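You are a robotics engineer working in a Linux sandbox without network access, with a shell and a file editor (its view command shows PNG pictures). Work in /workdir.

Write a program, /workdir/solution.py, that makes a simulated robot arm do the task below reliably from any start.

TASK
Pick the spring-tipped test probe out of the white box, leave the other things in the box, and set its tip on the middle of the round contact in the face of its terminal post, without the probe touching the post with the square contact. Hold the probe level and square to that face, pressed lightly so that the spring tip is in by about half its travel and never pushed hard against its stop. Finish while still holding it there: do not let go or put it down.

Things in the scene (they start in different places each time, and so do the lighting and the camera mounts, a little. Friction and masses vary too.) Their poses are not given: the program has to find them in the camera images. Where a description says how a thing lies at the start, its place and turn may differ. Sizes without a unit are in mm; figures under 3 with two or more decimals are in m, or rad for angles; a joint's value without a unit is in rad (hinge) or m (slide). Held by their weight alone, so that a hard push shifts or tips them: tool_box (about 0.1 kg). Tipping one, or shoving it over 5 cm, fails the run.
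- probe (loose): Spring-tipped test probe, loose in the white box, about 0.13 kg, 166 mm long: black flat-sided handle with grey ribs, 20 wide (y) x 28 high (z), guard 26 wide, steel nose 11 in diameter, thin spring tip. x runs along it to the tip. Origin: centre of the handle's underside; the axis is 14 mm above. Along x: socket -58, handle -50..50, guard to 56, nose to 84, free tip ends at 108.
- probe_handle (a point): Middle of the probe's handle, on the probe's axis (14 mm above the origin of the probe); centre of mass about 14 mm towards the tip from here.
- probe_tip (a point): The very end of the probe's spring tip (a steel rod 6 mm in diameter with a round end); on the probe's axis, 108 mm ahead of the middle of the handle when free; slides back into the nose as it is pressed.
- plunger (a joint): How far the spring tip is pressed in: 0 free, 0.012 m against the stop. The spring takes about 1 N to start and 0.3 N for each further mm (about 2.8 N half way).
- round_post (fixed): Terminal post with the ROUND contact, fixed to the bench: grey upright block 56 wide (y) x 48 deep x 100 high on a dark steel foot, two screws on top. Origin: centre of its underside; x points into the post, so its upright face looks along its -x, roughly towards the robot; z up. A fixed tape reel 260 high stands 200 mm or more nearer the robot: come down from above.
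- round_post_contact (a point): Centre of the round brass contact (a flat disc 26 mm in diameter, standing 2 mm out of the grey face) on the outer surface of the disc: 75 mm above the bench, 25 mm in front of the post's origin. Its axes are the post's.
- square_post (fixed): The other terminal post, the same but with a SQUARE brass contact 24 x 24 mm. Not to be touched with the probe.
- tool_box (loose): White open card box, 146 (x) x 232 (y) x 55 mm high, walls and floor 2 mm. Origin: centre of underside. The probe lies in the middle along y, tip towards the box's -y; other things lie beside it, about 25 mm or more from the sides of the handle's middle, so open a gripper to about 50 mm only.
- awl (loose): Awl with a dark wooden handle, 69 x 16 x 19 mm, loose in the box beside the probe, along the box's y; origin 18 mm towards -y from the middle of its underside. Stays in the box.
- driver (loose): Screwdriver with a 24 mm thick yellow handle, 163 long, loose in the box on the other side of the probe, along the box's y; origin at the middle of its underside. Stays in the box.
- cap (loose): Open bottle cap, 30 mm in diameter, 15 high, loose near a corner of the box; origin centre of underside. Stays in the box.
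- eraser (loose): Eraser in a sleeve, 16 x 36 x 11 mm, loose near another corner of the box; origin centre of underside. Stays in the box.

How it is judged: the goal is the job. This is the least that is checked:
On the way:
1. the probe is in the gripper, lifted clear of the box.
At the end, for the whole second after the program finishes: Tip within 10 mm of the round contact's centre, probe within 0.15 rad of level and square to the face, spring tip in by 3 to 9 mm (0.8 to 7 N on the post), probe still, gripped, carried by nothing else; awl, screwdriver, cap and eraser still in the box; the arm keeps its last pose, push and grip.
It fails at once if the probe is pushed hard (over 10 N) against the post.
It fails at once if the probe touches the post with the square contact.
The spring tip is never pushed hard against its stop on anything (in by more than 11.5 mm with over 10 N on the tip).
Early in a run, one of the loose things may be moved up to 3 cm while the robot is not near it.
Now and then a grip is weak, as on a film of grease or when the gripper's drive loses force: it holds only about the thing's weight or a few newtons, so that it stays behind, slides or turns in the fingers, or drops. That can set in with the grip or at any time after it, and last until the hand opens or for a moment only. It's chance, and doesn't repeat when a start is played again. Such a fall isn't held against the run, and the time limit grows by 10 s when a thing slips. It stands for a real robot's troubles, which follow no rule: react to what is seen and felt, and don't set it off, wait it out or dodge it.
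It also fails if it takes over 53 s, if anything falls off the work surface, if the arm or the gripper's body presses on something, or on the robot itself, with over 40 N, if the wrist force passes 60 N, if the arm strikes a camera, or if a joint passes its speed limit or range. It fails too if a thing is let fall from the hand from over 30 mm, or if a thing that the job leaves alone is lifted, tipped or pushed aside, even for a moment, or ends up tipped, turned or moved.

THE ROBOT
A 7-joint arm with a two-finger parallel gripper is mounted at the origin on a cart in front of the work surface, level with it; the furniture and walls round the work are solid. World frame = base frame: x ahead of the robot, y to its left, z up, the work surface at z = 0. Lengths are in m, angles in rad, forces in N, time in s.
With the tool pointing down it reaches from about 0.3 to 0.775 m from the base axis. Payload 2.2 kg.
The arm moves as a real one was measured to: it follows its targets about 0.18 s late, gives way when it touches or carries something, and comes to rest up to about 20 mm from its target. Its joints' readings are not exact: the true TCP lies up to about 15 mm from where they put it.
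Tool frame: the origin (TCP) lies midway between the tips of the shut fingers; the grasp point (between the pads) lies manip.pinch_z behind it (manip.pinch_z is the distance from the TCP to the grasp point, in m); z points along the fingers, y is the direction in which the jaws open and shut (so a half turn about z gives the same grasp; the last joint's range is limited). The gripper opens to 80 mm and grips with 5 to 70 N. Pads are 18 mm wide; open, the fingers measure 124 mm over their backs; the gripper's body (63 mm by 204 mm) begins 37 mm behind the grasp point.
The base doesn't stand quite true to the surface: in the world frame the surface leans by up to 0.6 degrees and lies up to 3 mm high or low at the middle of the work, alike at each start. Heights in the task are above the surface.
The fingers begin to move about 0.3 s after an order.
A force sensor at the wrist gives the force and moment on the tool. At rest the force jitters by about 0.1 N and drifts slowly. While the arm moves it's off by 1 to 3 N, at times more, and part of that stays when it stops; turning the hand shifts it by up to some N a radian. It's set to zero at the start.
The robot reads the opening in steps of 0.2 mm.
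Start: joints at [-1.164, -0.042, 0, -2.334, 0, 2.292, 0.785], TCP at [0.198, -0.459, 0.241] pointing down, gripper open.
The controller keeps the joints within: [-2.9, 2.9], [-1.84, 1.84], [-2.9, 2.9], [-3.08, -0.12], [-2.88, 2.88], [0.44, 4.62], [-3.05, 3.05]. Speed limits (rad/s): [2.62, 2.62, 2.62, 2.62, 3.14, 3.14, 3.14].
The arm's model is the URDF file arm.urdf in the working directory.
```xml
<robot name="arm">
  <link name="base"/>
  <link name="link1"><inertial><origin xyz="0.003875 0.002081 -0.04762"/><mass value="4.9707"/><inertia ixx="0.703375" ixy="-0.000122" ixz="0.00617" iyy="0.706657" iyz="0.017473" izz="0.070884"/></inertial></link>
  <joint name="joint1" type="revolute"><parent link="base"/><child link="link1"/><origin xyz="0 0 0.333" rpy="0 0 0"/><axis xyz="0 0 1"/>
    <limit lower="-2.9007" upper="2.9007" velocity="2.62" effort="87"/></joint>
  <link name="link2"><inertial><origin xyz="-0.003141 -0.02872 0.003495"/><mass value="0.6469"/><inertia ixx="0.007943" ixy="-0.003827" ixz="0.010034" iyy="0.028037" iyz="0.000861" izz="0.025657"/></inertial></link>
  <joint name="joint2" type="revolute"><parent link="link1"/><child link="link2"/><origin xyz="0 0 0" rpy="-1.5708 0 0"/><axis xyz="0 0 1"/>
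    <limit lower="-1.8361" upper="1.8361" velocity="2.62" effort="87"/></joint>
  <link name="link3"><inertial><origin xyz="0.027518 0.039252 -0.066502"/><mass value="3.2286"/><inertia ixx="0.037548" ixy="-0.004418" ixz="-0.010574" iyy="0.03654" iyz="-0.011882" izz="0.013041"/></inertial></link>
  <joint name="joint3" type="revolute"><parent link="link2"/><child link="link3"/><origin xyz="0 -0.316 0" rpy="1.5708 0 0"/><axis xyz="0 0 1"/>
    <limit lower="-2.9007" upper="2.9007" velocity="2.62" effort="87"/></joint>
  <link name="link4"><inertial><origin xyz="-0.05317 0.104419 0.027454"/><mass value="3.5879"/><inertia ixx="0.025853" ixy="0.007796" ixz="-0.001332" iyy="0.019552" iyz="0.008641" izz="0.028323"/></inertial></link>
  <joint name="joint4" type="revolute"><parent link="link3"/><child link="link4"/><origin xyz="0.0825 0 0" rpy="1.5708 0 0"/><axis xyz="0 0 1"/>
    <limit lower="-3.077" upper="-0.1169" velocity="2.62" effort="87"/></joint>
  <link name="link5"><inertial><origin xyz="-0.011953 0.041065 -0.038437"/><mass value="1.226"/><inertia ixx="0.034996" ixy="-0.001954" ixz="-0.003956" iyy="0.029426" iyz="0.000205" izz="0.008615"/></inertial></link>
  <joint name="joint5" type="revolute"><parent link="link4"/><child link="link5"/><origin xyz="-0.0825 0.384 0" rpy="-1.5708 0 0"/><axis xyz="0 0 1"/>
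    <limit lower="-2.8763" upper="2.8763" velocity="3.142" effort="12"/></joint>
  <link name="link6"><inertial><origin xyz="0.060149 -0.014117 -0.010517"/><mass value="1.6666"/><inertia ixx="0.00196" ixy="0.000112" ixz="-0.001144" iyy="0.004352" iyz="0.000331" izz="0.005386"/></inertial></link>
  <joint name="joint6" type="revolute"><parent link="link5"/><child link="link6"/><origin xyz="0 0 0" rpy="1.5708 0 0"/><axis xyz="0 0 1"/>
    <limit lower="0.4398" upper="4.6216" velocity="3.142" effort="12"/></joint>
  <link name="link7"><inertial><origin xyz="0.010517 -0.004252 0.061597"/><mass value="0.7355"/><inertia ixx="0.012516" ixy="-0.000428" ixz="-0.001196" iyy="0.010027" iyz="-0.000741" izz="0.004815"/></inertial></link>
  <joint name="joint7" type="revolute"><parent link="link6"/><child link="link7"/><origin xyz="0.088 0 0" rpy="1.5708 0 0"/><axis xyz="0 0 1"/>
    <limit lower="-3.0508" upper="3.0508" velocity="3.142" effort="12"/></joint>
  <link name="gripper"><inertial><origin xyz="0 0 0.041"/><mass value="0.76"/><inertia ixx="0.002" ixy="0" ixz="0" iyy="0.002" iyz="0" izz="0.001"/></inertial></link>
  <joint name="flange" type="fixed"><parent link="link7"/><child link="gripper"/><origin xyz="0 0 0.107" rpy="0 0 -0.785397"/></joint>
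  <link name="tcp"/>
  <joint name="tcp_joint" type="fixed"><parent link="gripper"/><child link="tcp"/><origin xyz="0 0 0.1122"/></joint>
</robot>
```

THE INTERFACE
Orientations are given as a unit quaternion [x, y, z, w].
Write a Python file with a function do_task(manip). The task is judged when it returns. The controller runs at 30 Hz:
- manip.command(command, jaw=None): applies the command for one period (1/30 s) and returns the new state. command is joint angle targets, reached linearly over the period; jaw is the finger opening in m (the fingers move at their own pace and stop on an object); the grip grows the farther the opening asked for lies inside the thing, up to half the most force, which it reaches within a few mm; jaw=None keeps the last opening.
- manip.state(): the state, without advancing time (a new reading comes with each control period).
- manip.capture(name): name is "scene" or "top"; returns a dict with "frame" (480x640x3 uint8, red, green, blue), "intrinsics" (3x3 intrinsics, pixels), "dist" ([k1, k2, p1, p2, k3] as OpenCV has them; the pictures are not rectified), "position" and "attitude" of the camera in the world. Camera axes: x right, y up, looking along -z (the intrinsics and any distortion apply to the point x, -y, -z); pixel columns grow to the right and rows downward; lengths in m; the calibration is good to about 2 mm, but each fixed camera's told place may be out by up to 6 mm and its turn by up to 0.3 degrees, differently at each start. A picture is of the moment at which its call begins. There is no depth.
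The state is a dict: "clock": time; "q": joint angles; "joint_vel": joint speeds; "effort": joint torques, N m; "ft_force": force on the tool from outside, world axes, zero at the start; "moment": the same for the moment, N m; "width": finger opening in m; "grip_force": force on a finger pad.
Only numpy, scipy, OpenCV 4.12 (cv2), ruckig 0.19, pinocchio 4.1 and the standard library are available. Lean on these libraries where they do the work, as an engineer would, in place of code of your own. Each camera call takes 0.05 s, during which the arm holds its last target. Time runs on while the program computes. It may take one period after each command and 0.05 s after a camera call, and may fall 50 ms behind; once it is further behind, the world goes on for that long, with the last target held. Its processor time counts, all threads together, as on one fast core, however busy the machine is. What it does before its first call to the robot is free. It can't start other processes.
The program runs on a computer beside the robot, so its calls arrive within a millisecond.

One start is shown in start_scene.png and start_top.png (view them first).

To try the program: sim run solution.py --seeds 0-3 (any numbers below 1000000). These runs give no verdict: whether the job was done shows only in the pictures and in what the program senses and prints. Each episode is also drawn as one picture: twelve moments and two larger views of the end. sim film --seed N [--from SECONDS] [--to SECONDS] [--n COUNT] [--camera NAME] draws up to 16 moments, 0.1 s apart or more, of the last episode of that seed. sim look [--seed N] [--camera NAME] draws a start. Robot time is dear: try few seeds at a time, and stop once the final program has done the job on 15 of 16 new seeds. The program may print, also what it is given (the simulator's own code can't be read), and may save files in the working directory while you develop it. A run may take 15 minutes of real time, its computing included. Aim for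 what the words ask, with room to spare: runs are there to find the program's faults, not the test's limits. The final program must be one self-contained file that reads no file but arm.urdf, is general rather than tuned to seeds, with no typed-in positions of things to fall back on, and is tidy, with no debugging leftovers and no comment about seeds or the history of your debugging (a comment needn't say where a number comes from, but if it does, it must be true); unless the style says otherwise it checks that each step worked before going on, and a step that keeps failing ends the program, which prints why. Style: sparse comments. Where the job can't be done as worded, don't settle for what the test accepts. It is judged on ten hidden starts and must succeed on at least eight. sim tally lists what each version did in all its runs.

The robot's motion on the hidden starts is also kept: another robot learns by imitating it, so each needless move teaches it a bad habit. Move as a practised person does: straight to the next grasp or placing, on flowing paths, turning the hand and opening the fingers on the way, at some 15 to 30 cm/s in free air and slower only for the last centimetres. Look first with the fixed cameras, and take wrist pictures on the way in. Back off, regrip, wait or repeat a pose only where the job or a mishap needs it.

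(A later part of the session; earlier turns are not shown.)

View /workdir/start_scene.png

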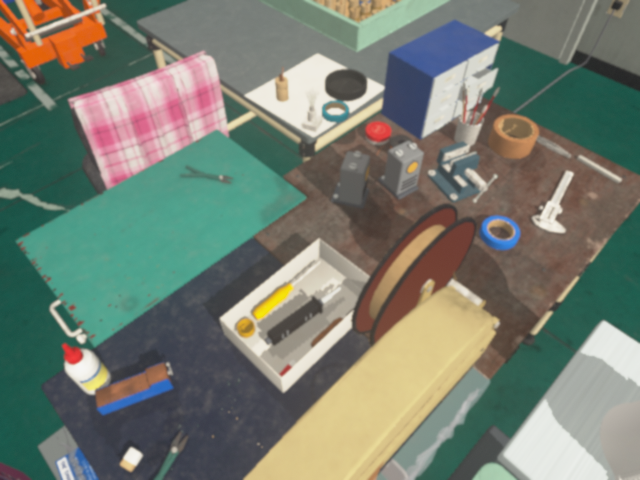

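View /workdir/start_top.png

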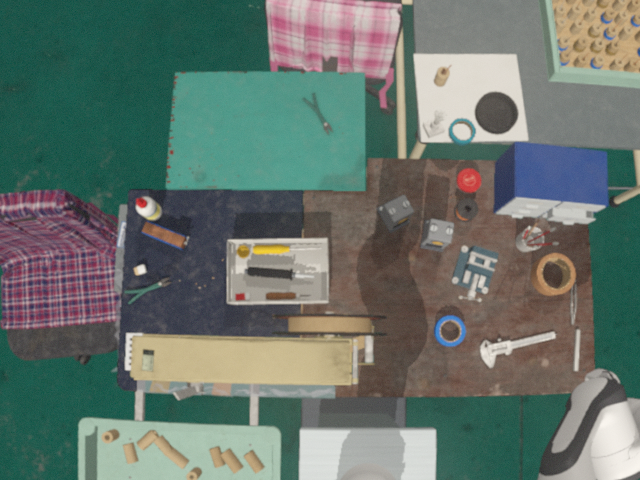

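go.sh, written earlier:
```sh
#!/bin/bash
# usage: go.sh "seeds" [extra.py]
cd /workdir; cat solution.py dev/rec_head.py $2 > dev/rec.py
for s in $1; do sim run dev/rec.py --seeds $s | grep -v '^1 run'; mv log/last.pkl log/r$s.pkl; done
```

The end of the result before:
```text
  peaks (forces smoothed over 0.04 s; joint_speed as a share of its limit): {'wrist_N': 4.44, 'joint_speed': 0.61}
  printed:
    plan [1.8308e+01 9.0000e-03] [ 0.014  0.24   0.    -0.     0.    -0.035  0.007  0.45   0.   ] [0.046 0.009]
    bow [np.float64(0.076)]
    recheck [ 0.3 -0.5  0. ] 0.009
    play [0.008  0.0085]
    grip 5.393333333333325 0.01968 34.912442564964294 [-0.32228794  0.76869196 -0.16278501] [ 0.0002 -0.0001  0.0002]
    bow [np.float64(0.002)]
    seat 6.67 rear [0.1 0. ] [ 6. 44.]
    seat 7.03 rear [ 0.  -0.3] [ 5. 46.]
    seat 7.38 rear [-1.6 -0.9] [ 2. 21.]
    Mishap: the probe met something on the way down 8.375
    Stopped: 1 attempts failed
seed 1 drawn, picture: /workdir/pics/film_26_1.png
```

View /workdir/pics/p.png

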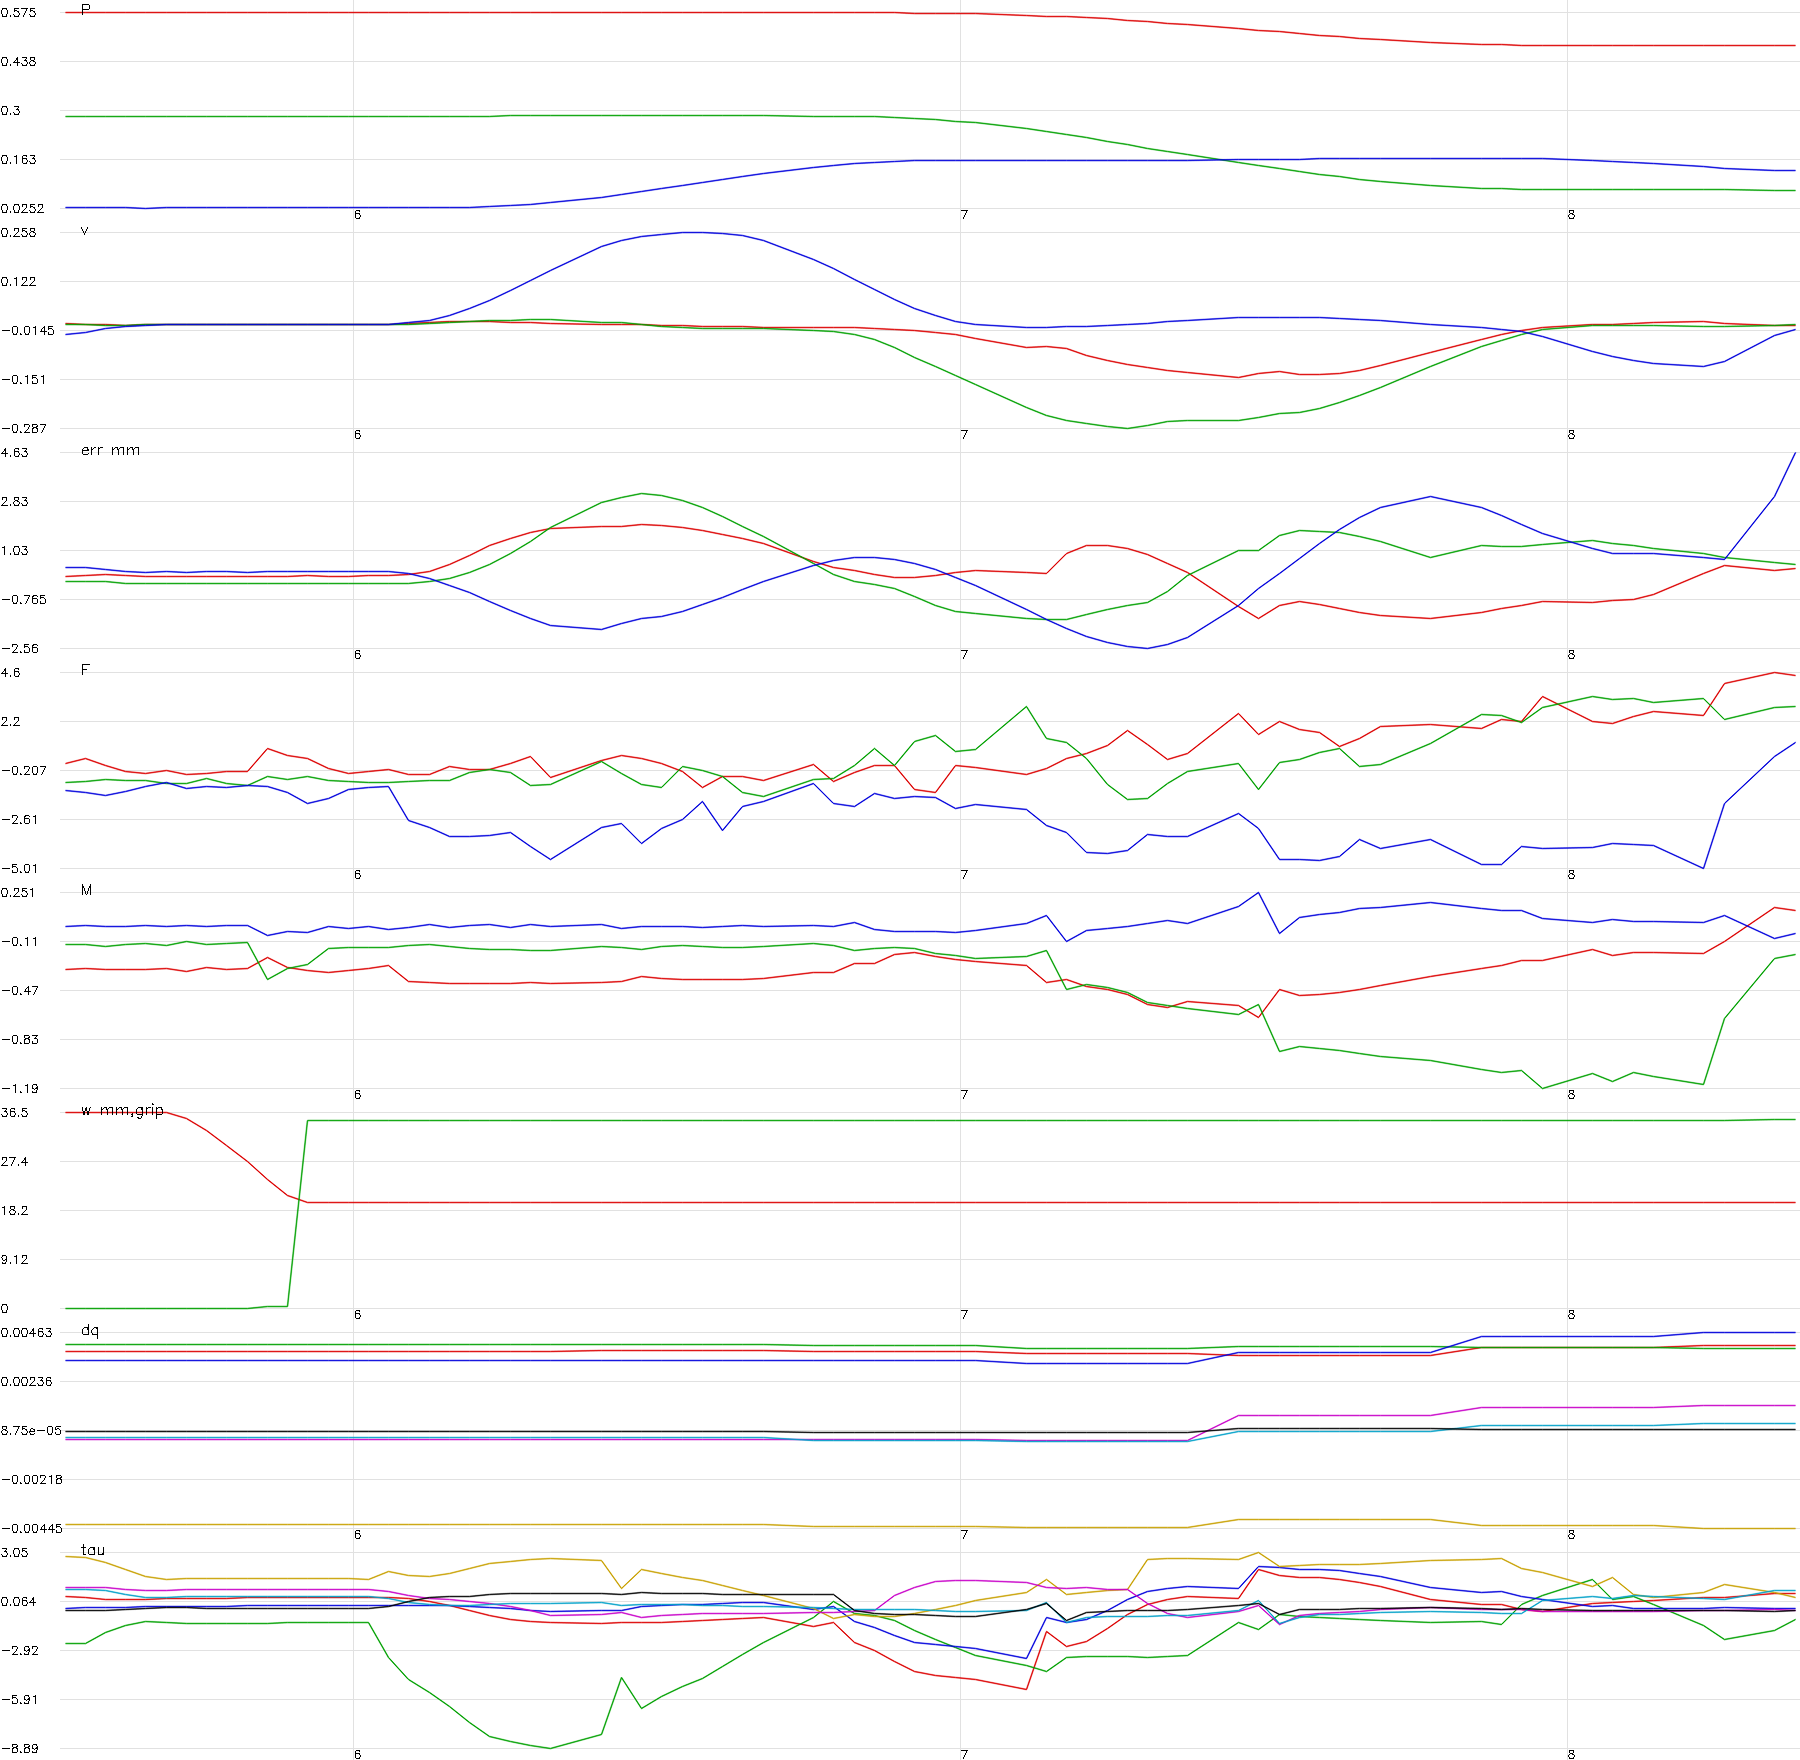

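```bash
cd /workdir && wc solution.py && sed -n 1,420p solution.py
```

```bash
cd /workdir && sed -n 421,800p solution.py
```

```bash
cd /workdir && sed -n 801,1300p solution.py; cat dev/go.sh dev/rec_head.py dev/x_check.py
```

```text
 1141  6579 54102 solution.py
"""Pick the test probe out of its box and hold its spring tip on the round contact.

The wrist hides the fingers from both cameras, so the arm is tracked by the dark cap on top of
the wrist. One filter ties the joint readings, the cameras and the things seen together.
"""
import collections
import itertools
import time

import cv2
import numpy as np
import pinocchio as pin
import ruckig
from scipy.spatial.transform import Rotation

cv2.setNumThreads(1)
MM, DT = 1e-3, 1 / 30

TIP = 0.108             # ahead of the middle of the handle, like BALANCE
BALANCE = 0.014
PROBE_WEIGHT = 1.3
CONTACT_AT = np.array([-0.025, 0, 0.075])
SPRING_START, SPRING_RATE, HALF_TRAVEL = 1.0, 300.0, 0.006
AXIS_IN_BOX = 0.016
BENCH_LEVEL = -0.003    # the surface, in the base frame
FINGER = 0.022          # thickness
GRIP_RISE = 0.009       # grasp point above the probe's axis: keeps the gripper's body off the box's rim
EMPTY = 0.014           # fingers closer than this hold nothing
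CARRY_HEIGHT = 0.16
MAX_SKEW = 0.07         # off square, and only where the probe would not fit otherwise
ATTEMPTS = 4

MODEL = pin.buildModelFromUrdf("arm.urdf")
DATA = MODEL.createData()


class Failure(Exception):
    """The job cannot go on."""


class Mishap(Exception):
    """The probe has to be picked up afresh."""


# ---------------------------------------------------------------- geometry

def rot(axis, angle):
    return cv2.Rodrigues(np.eye(3)["xyz".index(axis)] * float(angle))[0]


def pose(p=(0, 0, 0), yaw=0.0, pitch=0.0, roll=0.0):
    T = np.eye(4)
    T[:3, :3], T[:3, 3] = pin.rpy.rpyToMatrix(float(roll), float(pitch), float(yaw)), p
    return T


def apply(T, points):
    return np.asarray(points) @ T[:3, :3].T + T[:3, 3]


def angles(T):
    return pin.rpy.matrixToRpy(np.array(T[:3, :3]))[::-1]


def wrap(angle):
    return (angle + np.pi) % (2 * np.pi) - np.pi


def frame(q, name):
    pin.forwardKinematics(MODEL, DATA, q)
    return pin.updateFramePlacement(MODEL, DATA, MODEL.getFrameId(name)).homogeneous


def jacobian(q, name):
    return pin.computeFrameJacobian(MODEL, DATA, q, MODEL.getFrameId(name), pin.LOCAL_WORLD_ALIGNED)


def solve_ik(T, swivel, q, rounds=3):
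    """Joint 3 is set to `swivel`, which swings the elbow sideways."""
    q = q.copy()
    for _ in range(rounds):
        now = frame(q, "tcp")
        error = np.r_[T[:3, 3] - now[:3, 3], pin.log3(T[:3, :3] @ now[:3, :3].T), swivel - q[2]]
        step = np.linalg.solve(np.vstack([jacobian(q, "tcp"), np.eye(7)[2]]), error)
        q += step / max(1, np.abs(step).max() / 0.6)
        if np.abs(step).max() < 2e-3:
            break
    return q


def joint7(bearing, yaw, swivel):
    """Roughly where joint 7 stands when the hand points down."""
    return wrap(np.pi / 4 + bearing - yaw + 0.7 * swivel)


def to_polar(T, swivel):
    """Hand pose as (radius, bearing, height, yaw, pitch, roll, swivel), with the yaw that joint 7 can reach."""
    (x, y, z), (yaw, pitch, roll) = T[:3, 3], angles(T)
    bearing = np.arctan2(y, x)
    yaw = np.pi / 4 + bearing + 0.7 * swivel - joint7(bearing, yaw, swivel)
    return np.array([np.hypot(x, y), bearing, z, yaw, pitch, roll, swivel])


def from_polar(x):
    return pose((x[0] * np.cos(x[1]), x[0] * np.sin(x[1]), x[2]), *x[3:6])


# ---------------------------------------------------------------- pictures

LINEAR = (255 * (np.arange(256) / 255) ** 2.2).astype(np.float32)
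BLUR = {"scene": 1.0, "top": 0.75}
BENCH = np.dstack(np.meshgrid(np.arange(0.30, 0.82, 0.002), np.arange(-0.36, 0.48, 0.002), indexing="ij"))
IGNORE = 1


class View:
    """One picture with its calibration. `pulse` is called during long work, to keep the arm moving."""

    def __init__(self, name, shot, pulse):
        self.name, self.pulse = name, pulse
        self.image, self.K, self.dist = shot["frame"], shot["intrinsics"], shot["dist"]
        self.p = np.array(shot["position"])
        self.R = Rotation.from_quat(shot["attitude"]).as_matrix() * [1, -1, -1]

    def project(self, points):
        c = (np.asarray(points) - self.p) @ self.R
        x, y = c[..., 0] / c[..., 2], c[..., 1] / c[..., 2]
        k1, k2, p1, p2, k3 = self.dist
        r = x * x + y * y
        g = 1 + r * (k1 + r * (k2 + r * k3))
        u = x * g + 2 * p1 * x * y + p2 * (r + 2 * x * x)
        v = y * g + 2 * p2 * x * y + p1 * (r + 2 * y * y)
        return np.stack([u * self.K[0, 0] + self.K[0, 2], v * self.K[1, 1] + self.K[1, 2]], -1)

    def plan(self, z, grid=BENCH, image=None):
        """The picture laid out on the level plane at height z."""
        self.pulse()
        uv = self.project(np.dstack([grid, np.full(grid.shape[:2], z)])).astype(np.float32)
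        return cv2.remap(self.image if image is None else image, uv, None, cv2.INTER_LINEAR).astype(np.float32)

    def window(self, points, margin):
        uv, size = self.project(points), np.array(self.image.shape[1::-1])
        lo = np.clip(uv.min(0) - margin, 0, size - 8).astype(int)
        hi = np.clip(uv.max(0) + margin, lo + 8, size).astype(int)
        return (*lo, *(hi - lo))

    def crop(self, box):
        return self.image[box[1]:box[1] + box[3], box[0]:box[0] + box[2]]


class Solid:
    """Convex prism, sizes in mm; `paint` numbers the colours of its two ends and its sides."""

    def __init__(self, outline, axis, lo, hi, paint):
        n = len(outline)
        self.points = np.vstack([np.insert(outline, "xyz".index(axis), h, axis=1) for h in (lo, hi)]) * MM
        self.faces = [np.arange(n), np.arange(n) + n]
        self.faces += [np.array([i, (i + 1) % n, (i + 1) % n + n, i + n]) for i in range(n)]
        self.paint = paint + paint[-1:] * (n + 2 - len(paint))
        self.centre = self.points.mean(0)
        a, b, c = np.array([self.points[f[:3]] for f in self.faces]).transpose(1, 0, 2)
        normals = np.cross(b - a, c - b)
        self.anchors, self.normals = a, normals * np.sign(((a - self.centre) * normals).sum(1))[:, None]


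def oblong(a, b, at=(0, 0)):
    return np.array([[-a, -b], [a, -b], [a, b], [-a, b]]) / 2 + at


def disc(diameter, at=(0, 0), n=12):
    a = np.arange(n) * 2 * np.pi / n
    return np.c_[np.cos(a), np.sin(a)] * diameter / 2 * np.sqrt(a[1] / np.sin(a[1])) + at


# Edges are rounded, so the sharp-edged drawings are a little smaller than the things.
POST = [Solid(oblong(72, 62, (7, 0)), "z", 0, 8, [IGNORE]),
        Solid(oblong(45.5, 53.5, (0.25, 0)), "z", 6, 99.5, [2, 2, 3, 4, 5, 4]),
        Solid(oblong(48, 40, (0, 30)), "x", -24.1, -24, [IGNORE]),
        *(Solid(disc(14, (1.5, y)), "z", 99.5, 106, [6, 6, 8]) for y in (-18, 18)),
        *(Solid(oblong(14, 2, (1.5, y)), "z", 105.9, 106, [8]) for y in (-18, 18))]
POST_OUTLINE = Solid(oblong(52, 60), "z", 0, 108, [IGNORE])
REEL = Solid(disc(256, n=24), "x", -27, 27, [IGNORE])
CONTACTS = {"round": Solid(disc(26, (0, 75), 16), "x", -25, -23, [7]),
            "square": Solid(oblong(24, 24, (0, 75)), "x", -25, -23, [7])}
PROBE = [Solid(disc(11), "x", -58, -50, [2]),
         Solid(oblong(18, 25), "x", -50, 50, [3]),
         Solid(oblong(23, 25), "x", 50, 56, [3]),
         Solid(disc(13), "x", 56, 62, [2]),
         Solid(disc(10.5), "x", 62, 84, [4]),
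         Solid(disc(5.5, n=8), "x", 84, 107, [4])]
PROBE_POINTS = np.vstack([solid.points for solid in PROBE])
PROBE_NOSE = PROBE[-1].points
PROBE_REAR = np.vstack([PROBE[0].points[::3], Solid(oblong(20, 28), "x", -50, -30, [0]).points])


def probe_parts(view, T):
    eye = (view.p - T[:3, 3]) @ T[:3, 0]
    return [(solid, T) for solid in sorted(PROBE, key=lambda s: -abs(s.centre[0] - eye))]


def render(view, box, parts, count):
    """The share of each pixel of `box` that each colour covers; colour 0 is the background."""
    view.pulse()
    (u0, v0, w, h), fine = box, 4
    canvas = np.zeros((h * fine, w * fine), np.uint8)
    for solid, T in parts:
        eye = (view.p - T[:3, 3]) @ T[:3, :3]
        uv = view.project(apply(T, solid.points)) - (u0, v0)
        uv = np.rint(((uv + 0.5) * fine - 0.5) * 16).astype(np.int32)
        for i in np.flatnonzero(((eye - solid.anchors) * solid.normals).sum(1) > 0):
            cv2.fillConvexPoly(canvas, uv[solid.faces[i]], solid.paint[i], cv2.LINE_8, 4)
    cover = np.empty((count, h, w), np.float32)
    for k in range(count):
        share = cv2.resize(cv2.compare(canvas, k, cv2.CMP_EQ), (w, h), interpolation=cv2.INTER_AREA)
        cover[k] = cv2.GaussianBlur(share.astype(np.float32) / 255, (0, 0), BLUR[view.name])
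    return cover.reshape(count, -1).T


def in_front(view, a, b):
    return np.linalg.norm(a[:2] - view.p[:2]) < np.linalg.norm(b[:2] - view.p[:2])


def fill_hull(mask, pixels):
    cv2.fillConvexPoly(mask, cv2.convexHull(pixels.astype(np.int32)), 1)


def fill_in(image, known):
    """A smooth guess at what lies behind a thing, from the pixels round it."""
    known = known.reshape(image.shape[:2]).astype(np.float32) + 1e-4
    near = cv2.GaussianBlur(np.dstack([image * known[..., None], known]), (0, 0), 2.0)
    return (near[..., :-1] / near[..., -1:]).reshape(known.size, -1)


def fit(view, box, model, x, steps, hidden=None, rounds=8):
    """Adjusts x until the drawing of model(x) matches the picture. Returns it and the fitted colours."""
    image = LINEAR[view.crop(box)]
    seen = image.reshape(-1, 3)
    clear = np.ones(len(seen), bool) if hidden is None else hidden[box[1]:, box[0]:][:box[3], :box[2]].ravel() == 0
    x, steps = np.array(x, float), np.array(steps)
    count = 1 + max(max(solid.paint) for solid, _ in model(x))
    trust, colours = np.ones(len(seen), np.float32), np.full((count - 2, 3), np.nan)
    for _ in range(rounds):
        cover = render(view, box, model(x), count)
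        behind = fill_in(image, clear & (cover[:, 0] > 0.97))
        use = clear & (cover[:, IGNORE] < 0.1) & (cover[:, 0] < 0.995)
        if use.sum() < 20:
            break
        A, rest = cover[use, 2:], (seen - cover[:, :1] * behind)[use]
        Aw = A * trust[use, None]
        colours = np.linalg.solve(Aw.T @ A + 0.05 * np.eye(count - 2), Aw.T @ rest + 0.05 * seen[use].mean(0))
        error = rest - A @ colours
        size = (error ** 2).mean(1)
        trust[use] = 1 / (1 + size / (4 * np.median(size) + 1))
        changes = [(render(view, box, model(x + d), count) - render(view, box, model(x - d), count))[use] / 2
                   for d in np.diag(steps)]
        J = np.array([c[:, :1] * behind[use] + c[:, 2:] @ colours for c in changes])
        Jw = (J * trust[use, None]).reshape(len(x), -1)
        move = 1.3 * np.linalg.solve(Jw @ J.reshape(len(x), -1).T + np.eye(len(x)), Jw @ error.ravel())
        x += steps * np.clip(move, -3, 3)
        if np.abs(move).max() < 0.08:
            break
    return x, np.vstack([np.zeros((2, 3)), colours])


def stencil(reach, yaw):
    """Coordinates in mm, along and across a thing turned by yaw, of the plan's cells round it."""
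    span = np.dstack(np.meshgrid(*[np.arange(-reach, reach + 1, 2.0)] * 2, indexing="ij"))
    return (span @ rot("z", yaw)[:2, :2]).transpose(2, 0, 1)


def match(plan, template):
    pad = [n // 2 for n in template.shape for _ in range(2)]
    template = cv2.GaussianBlur(template.astype(np.float32), (0, 0), 1.0)
    return cv2.copyMakeBorder(cv2.matchTemplate(plan, template, cv2.TM_CCOEFF_NORMED), *pad, cv2.BORDER_CONSTANT)


def peak(scores):
    return np.unravel_index(scores.argmax(), scores.shape)


def spot_posts(views):
    """Rough (x, y, yaw), in each view, of the two places where both show a plain top with two screws."""
    yaws, scores = np.arange(-0.9, 0.91, 0.15), {}
    for name, view in views.items():
        plan = view.plan(0.102)
        grey = 1.5 * plan.min(2) - 0.5 * plan.max(2)
        scores[name] = []
        for yaw in yaws:
            view.pulse()
            x, y = np.abs(stencil(36, yaw))
            scores[name].append(match(grey, ((x < 24) & (y < 28)) + 1.3 * (np.hypot(x, y - 18) < 6)))
    both = np.array([a + cv2.dilate(b, np.ones((19, 19))) for a, b in zip(scores["top"], scores["scene"])]) / 2
    found = []
    for _ in range(2):
        k, i, j = peak(both)
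        if both[k, i, j] < 0.66:
            raise Failure("could not find both terminal posts")
        di, dj = peak(scores["scene"][k][i - 9:i + 10, j - 9:j + 10])
        found.append({"top": np.r_[BENCH[i, j], yaws[k]], "scene": np.r_[BENCH[i + di - 9, j + dj - 9], yaws[k]]})
        both[:, max(i - 25, 0):i + 26, max(j - 25, 0):j + 26] = -1
    return found


def standing(x):
    return pose((x[0], x[1], 0), x[2])


def fit_post(view, guess, other):
    """Pose of one post; the other is left out of the comparison where it stands in front."""
    screen = [(POST_OUTLINE, standing(other))] if in_front(view, other, guess) else []
    box = view.window(apply(standing(guess), POST[1].points), 10)
    x, _ = fit(view, box, lambda x: [(s, standing(x)) for s in POST + [CONTACTS["round"]]] + screen,
               guess, [MM, MM, 0.04])
    return standing(x)


def roundness(view, T):
    """Evidence that the contact of the post at T is round (positive) or square (negative)."""
    sight = view.p - apply(T, CONTACT_AT)
    if -sight @ T[:3, 0] < 0.08:
        return 0.0
    face = Solid(oblong(44, 42, (0, 75)), "x", -23.1, -23, [2])
    box = view.window(apply(T, face.points), 4)
    brass = view.crop(box).reshape(-1, 3) @ [1.0, 1.0, -2.0]
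    use = render(view, box, [(face, T), (CONTACTS["square"], T)], 8)[:, 0] < 0.4
    pixel = view.R[:, :2] * np.linalg.norm(sight) / view.K[0, 0]

    def misfit(solid):
        def drawn(shift):
            return render(view, box, [(solid, pose(pixel @ shift) @ T)], 8)[use, 7]
        shift = np.zeros(2)
        for _ in range(4):
            slopes = [drawn(shift + d) - drawn(shift - d) for d in np.eye(2) / 2]
            A = np.column_stack([drawn(shift), *slopes, np.ones(use.sum())])
            c = np.linalg.lstsq(A, brass[use], rcond=None)[0]
            shift += np.clip(c[1:3] / c[0], -0.7, 0.7)
        return np.mean((brass[use] - A @ c) ** 2)
    return use.sum() * np.log(misfit(CONTACTS["square"]) / misfit(CONTACTS["round"]))


def find_reel(view):
    """Centre of the reel, from its pale core between two dark flanges."""
    x, y = np.abs(np.meshgrid(np.arange(-22, 23, 2), np.arange(-120, 121, 2), indexing="ij"))
    score = match(view.plan(0.17)[..., 0], 1.0 * ((x < 15) & (y < 84)) - 0.4 * ((x > 15) & (x < 21)))
    if score.max() < 0.5:
        raise Failure("could not find the tape reel")
    return np.r_[BENCH[peak(score)], 0.14]


def spot_probe(view, near=None):
    """Rough (x, y, yaw) of the black handle on the box's pale floor, and its contrast."""
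    grid, yaws = BENCH[::2, ::2], np.arange(-np.pi, 0, 0.13)
    if near is not None:
        grid, yaws = stencil(112, 0)[:, ::2, ::2].transpose(1, 2, 0) * MM + near[:2], near[2] + np.arange(-0.5, 0.51, 0.1)
    plan, scores = view.plan(AXIS_IN_BOX, grid).max(2), []
    for yaw in yaws:
        view.pulse()
        x, y = np.abs(stencil(64, yaw)[:, ::2, ::2])
        bar, rim = (x < 53) & (y < 10), (x < 64) & (y < 27) & ((y > 17) | (x > 58))
        scores.append(cv2.filter2D(plan, -1, (rim / rim.sum() - bar / bar.sum()).astype(np.float32)))
    k, i, j = peak(np.array(scores))
    return np.r_[grid[i, j], yaws[k]], scores[k][i, j]


def fit_probe(view, guess, hidden=None):
    """Slides and turns the pose `guess` about on its level until it fits."""
    def moved(x):
        return pose((x[0], x[1], 0)) @ guess @ pose(yaw=x[2])
    box = view.window(apply(guess, PROBE_POINTS), 9)
    x, _ = fit(view, box, lambda x: probe_parts(view, moved(x)), np.zeros(3), [MM, MM, 0.02], hidden)
    return moved(x)


def find_probe_in_box(view, near, hidden=None):
    rough, contrast = spot_probe(view, near)
    return fit_probe(view, pose((*rough[:2], AXIS_IN_BOX), rough[2]), hidden) if contrast > 45 else None


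def probe_evidence(view, before, was_at):
    """Maps of newly black and newly steel-coloured pixels, against a picture with the probe at `was_at`."""
    old_place = np.zeros(view.image.shape[:2], np.uint8)
    fill_hull(old_place, before.project(apply(was_at, PROBE_POINTS)))
    empty = cv2.inpaint(before.image, cv2.dilate(old_place, np.ones((9, 9))), 3, cv2.INPAINT_TELEA)
    u, v = before.project(apply(was_at, np.outer(np.linspace(-0.04, 0.04, 9), (1, 0, 0)))).astype(int).T
    black = np.median(before.image[v, u].max(1))
    now, empty = (cv2.GaussianBlur(image.astype(np.float32), (0, 0), 0.8) for image in (view.image, empty))
    changed = np.clip((np.linalg.norm(now - empty, axis=2) - 6) / 18, 0, 1)
    return changed * np.clip((black + 35 - now.max(2)) / 20, 0, 1), changed * np.clip((now.min(2) - black - 30) / 30, 0, 1)


def probe_weights(x, y):
    """Weights of the black and the steel evidence at places (mm) on and round the probe."""
    handle, nose = (np.abs(x - 3) < 53) & (np.abs(y) < 9), (np.abs(x - 82) < 22) & (np.abs(y) < 5)
    surround = (np.abs(x - 3) < 70) & (np.abs(y) < 30) & ((np.abs(x - 3) > 61) | (np.abs(y) > 19))
    beside = (np.abs(x - 82) < 22) & (np.abs(np.abs(y) - 16) < 5)
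    return handle / handle.sum() - surround / surround.sum(), 0.5 * (nose / nose.sum() - beside / beside.sum())


def search_probe(views, evidence):
    """Rough pose of a fallen probe: its place from above, its height and slope from the side."""
    top, scene, grid = views["top"], views["scene"], BENCH[::2, ::2]
    plans, yaws = [top.plan(0.015, grid, e) for e in evidence["top"]], np.arange(-np.pi, np.pi, 0.1)
    scores = np.array([sum(cv2.filter2D(plan, -1, w.astype(np.float32), borderType=cv2.BORDER_CONSTANT)
                           for plan, w in zip(plans, probe_weights(*stencil(108, yaw)[:, ::2, ::2]))) for yaw in yaws])
    k, i, j = peak(scores)
    print("search", scores.max())
    if scores[k, i, j] < 0.45:
        return None
    ray = np.r_[grid[i, j], 0.015] - top.p
    x, y = stencil(108, 0)[:, ::2, ::2]
    weights, options = probe_weights(x, y), []
    for z, pitch in itertools.product(np.arange(0.014, 0.08, 0.004), np.arange(-0.5, 0.51, 0.1)):
        if z + 0.002 > 0.012 + 0.055 * abs(pitch):
            T = pose(top.p + ray * (z - top.p[2]) / ray[2], yaws[k], pitch)
            uv = scene.project(apply(T, np.dstack([x, y, 0 * x]) * MM)).astype(np.float32)
            score = sum((cv2.remap(e, uv, None, cv2.INTER_LINEAR) * w).sum() for e, w in zip(evidence["scene"], weights))
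            options.append((score - 3 * z - 0.2 * abs(pitch), T))
    return max(options, key=lambda option: option[0])[1]
```

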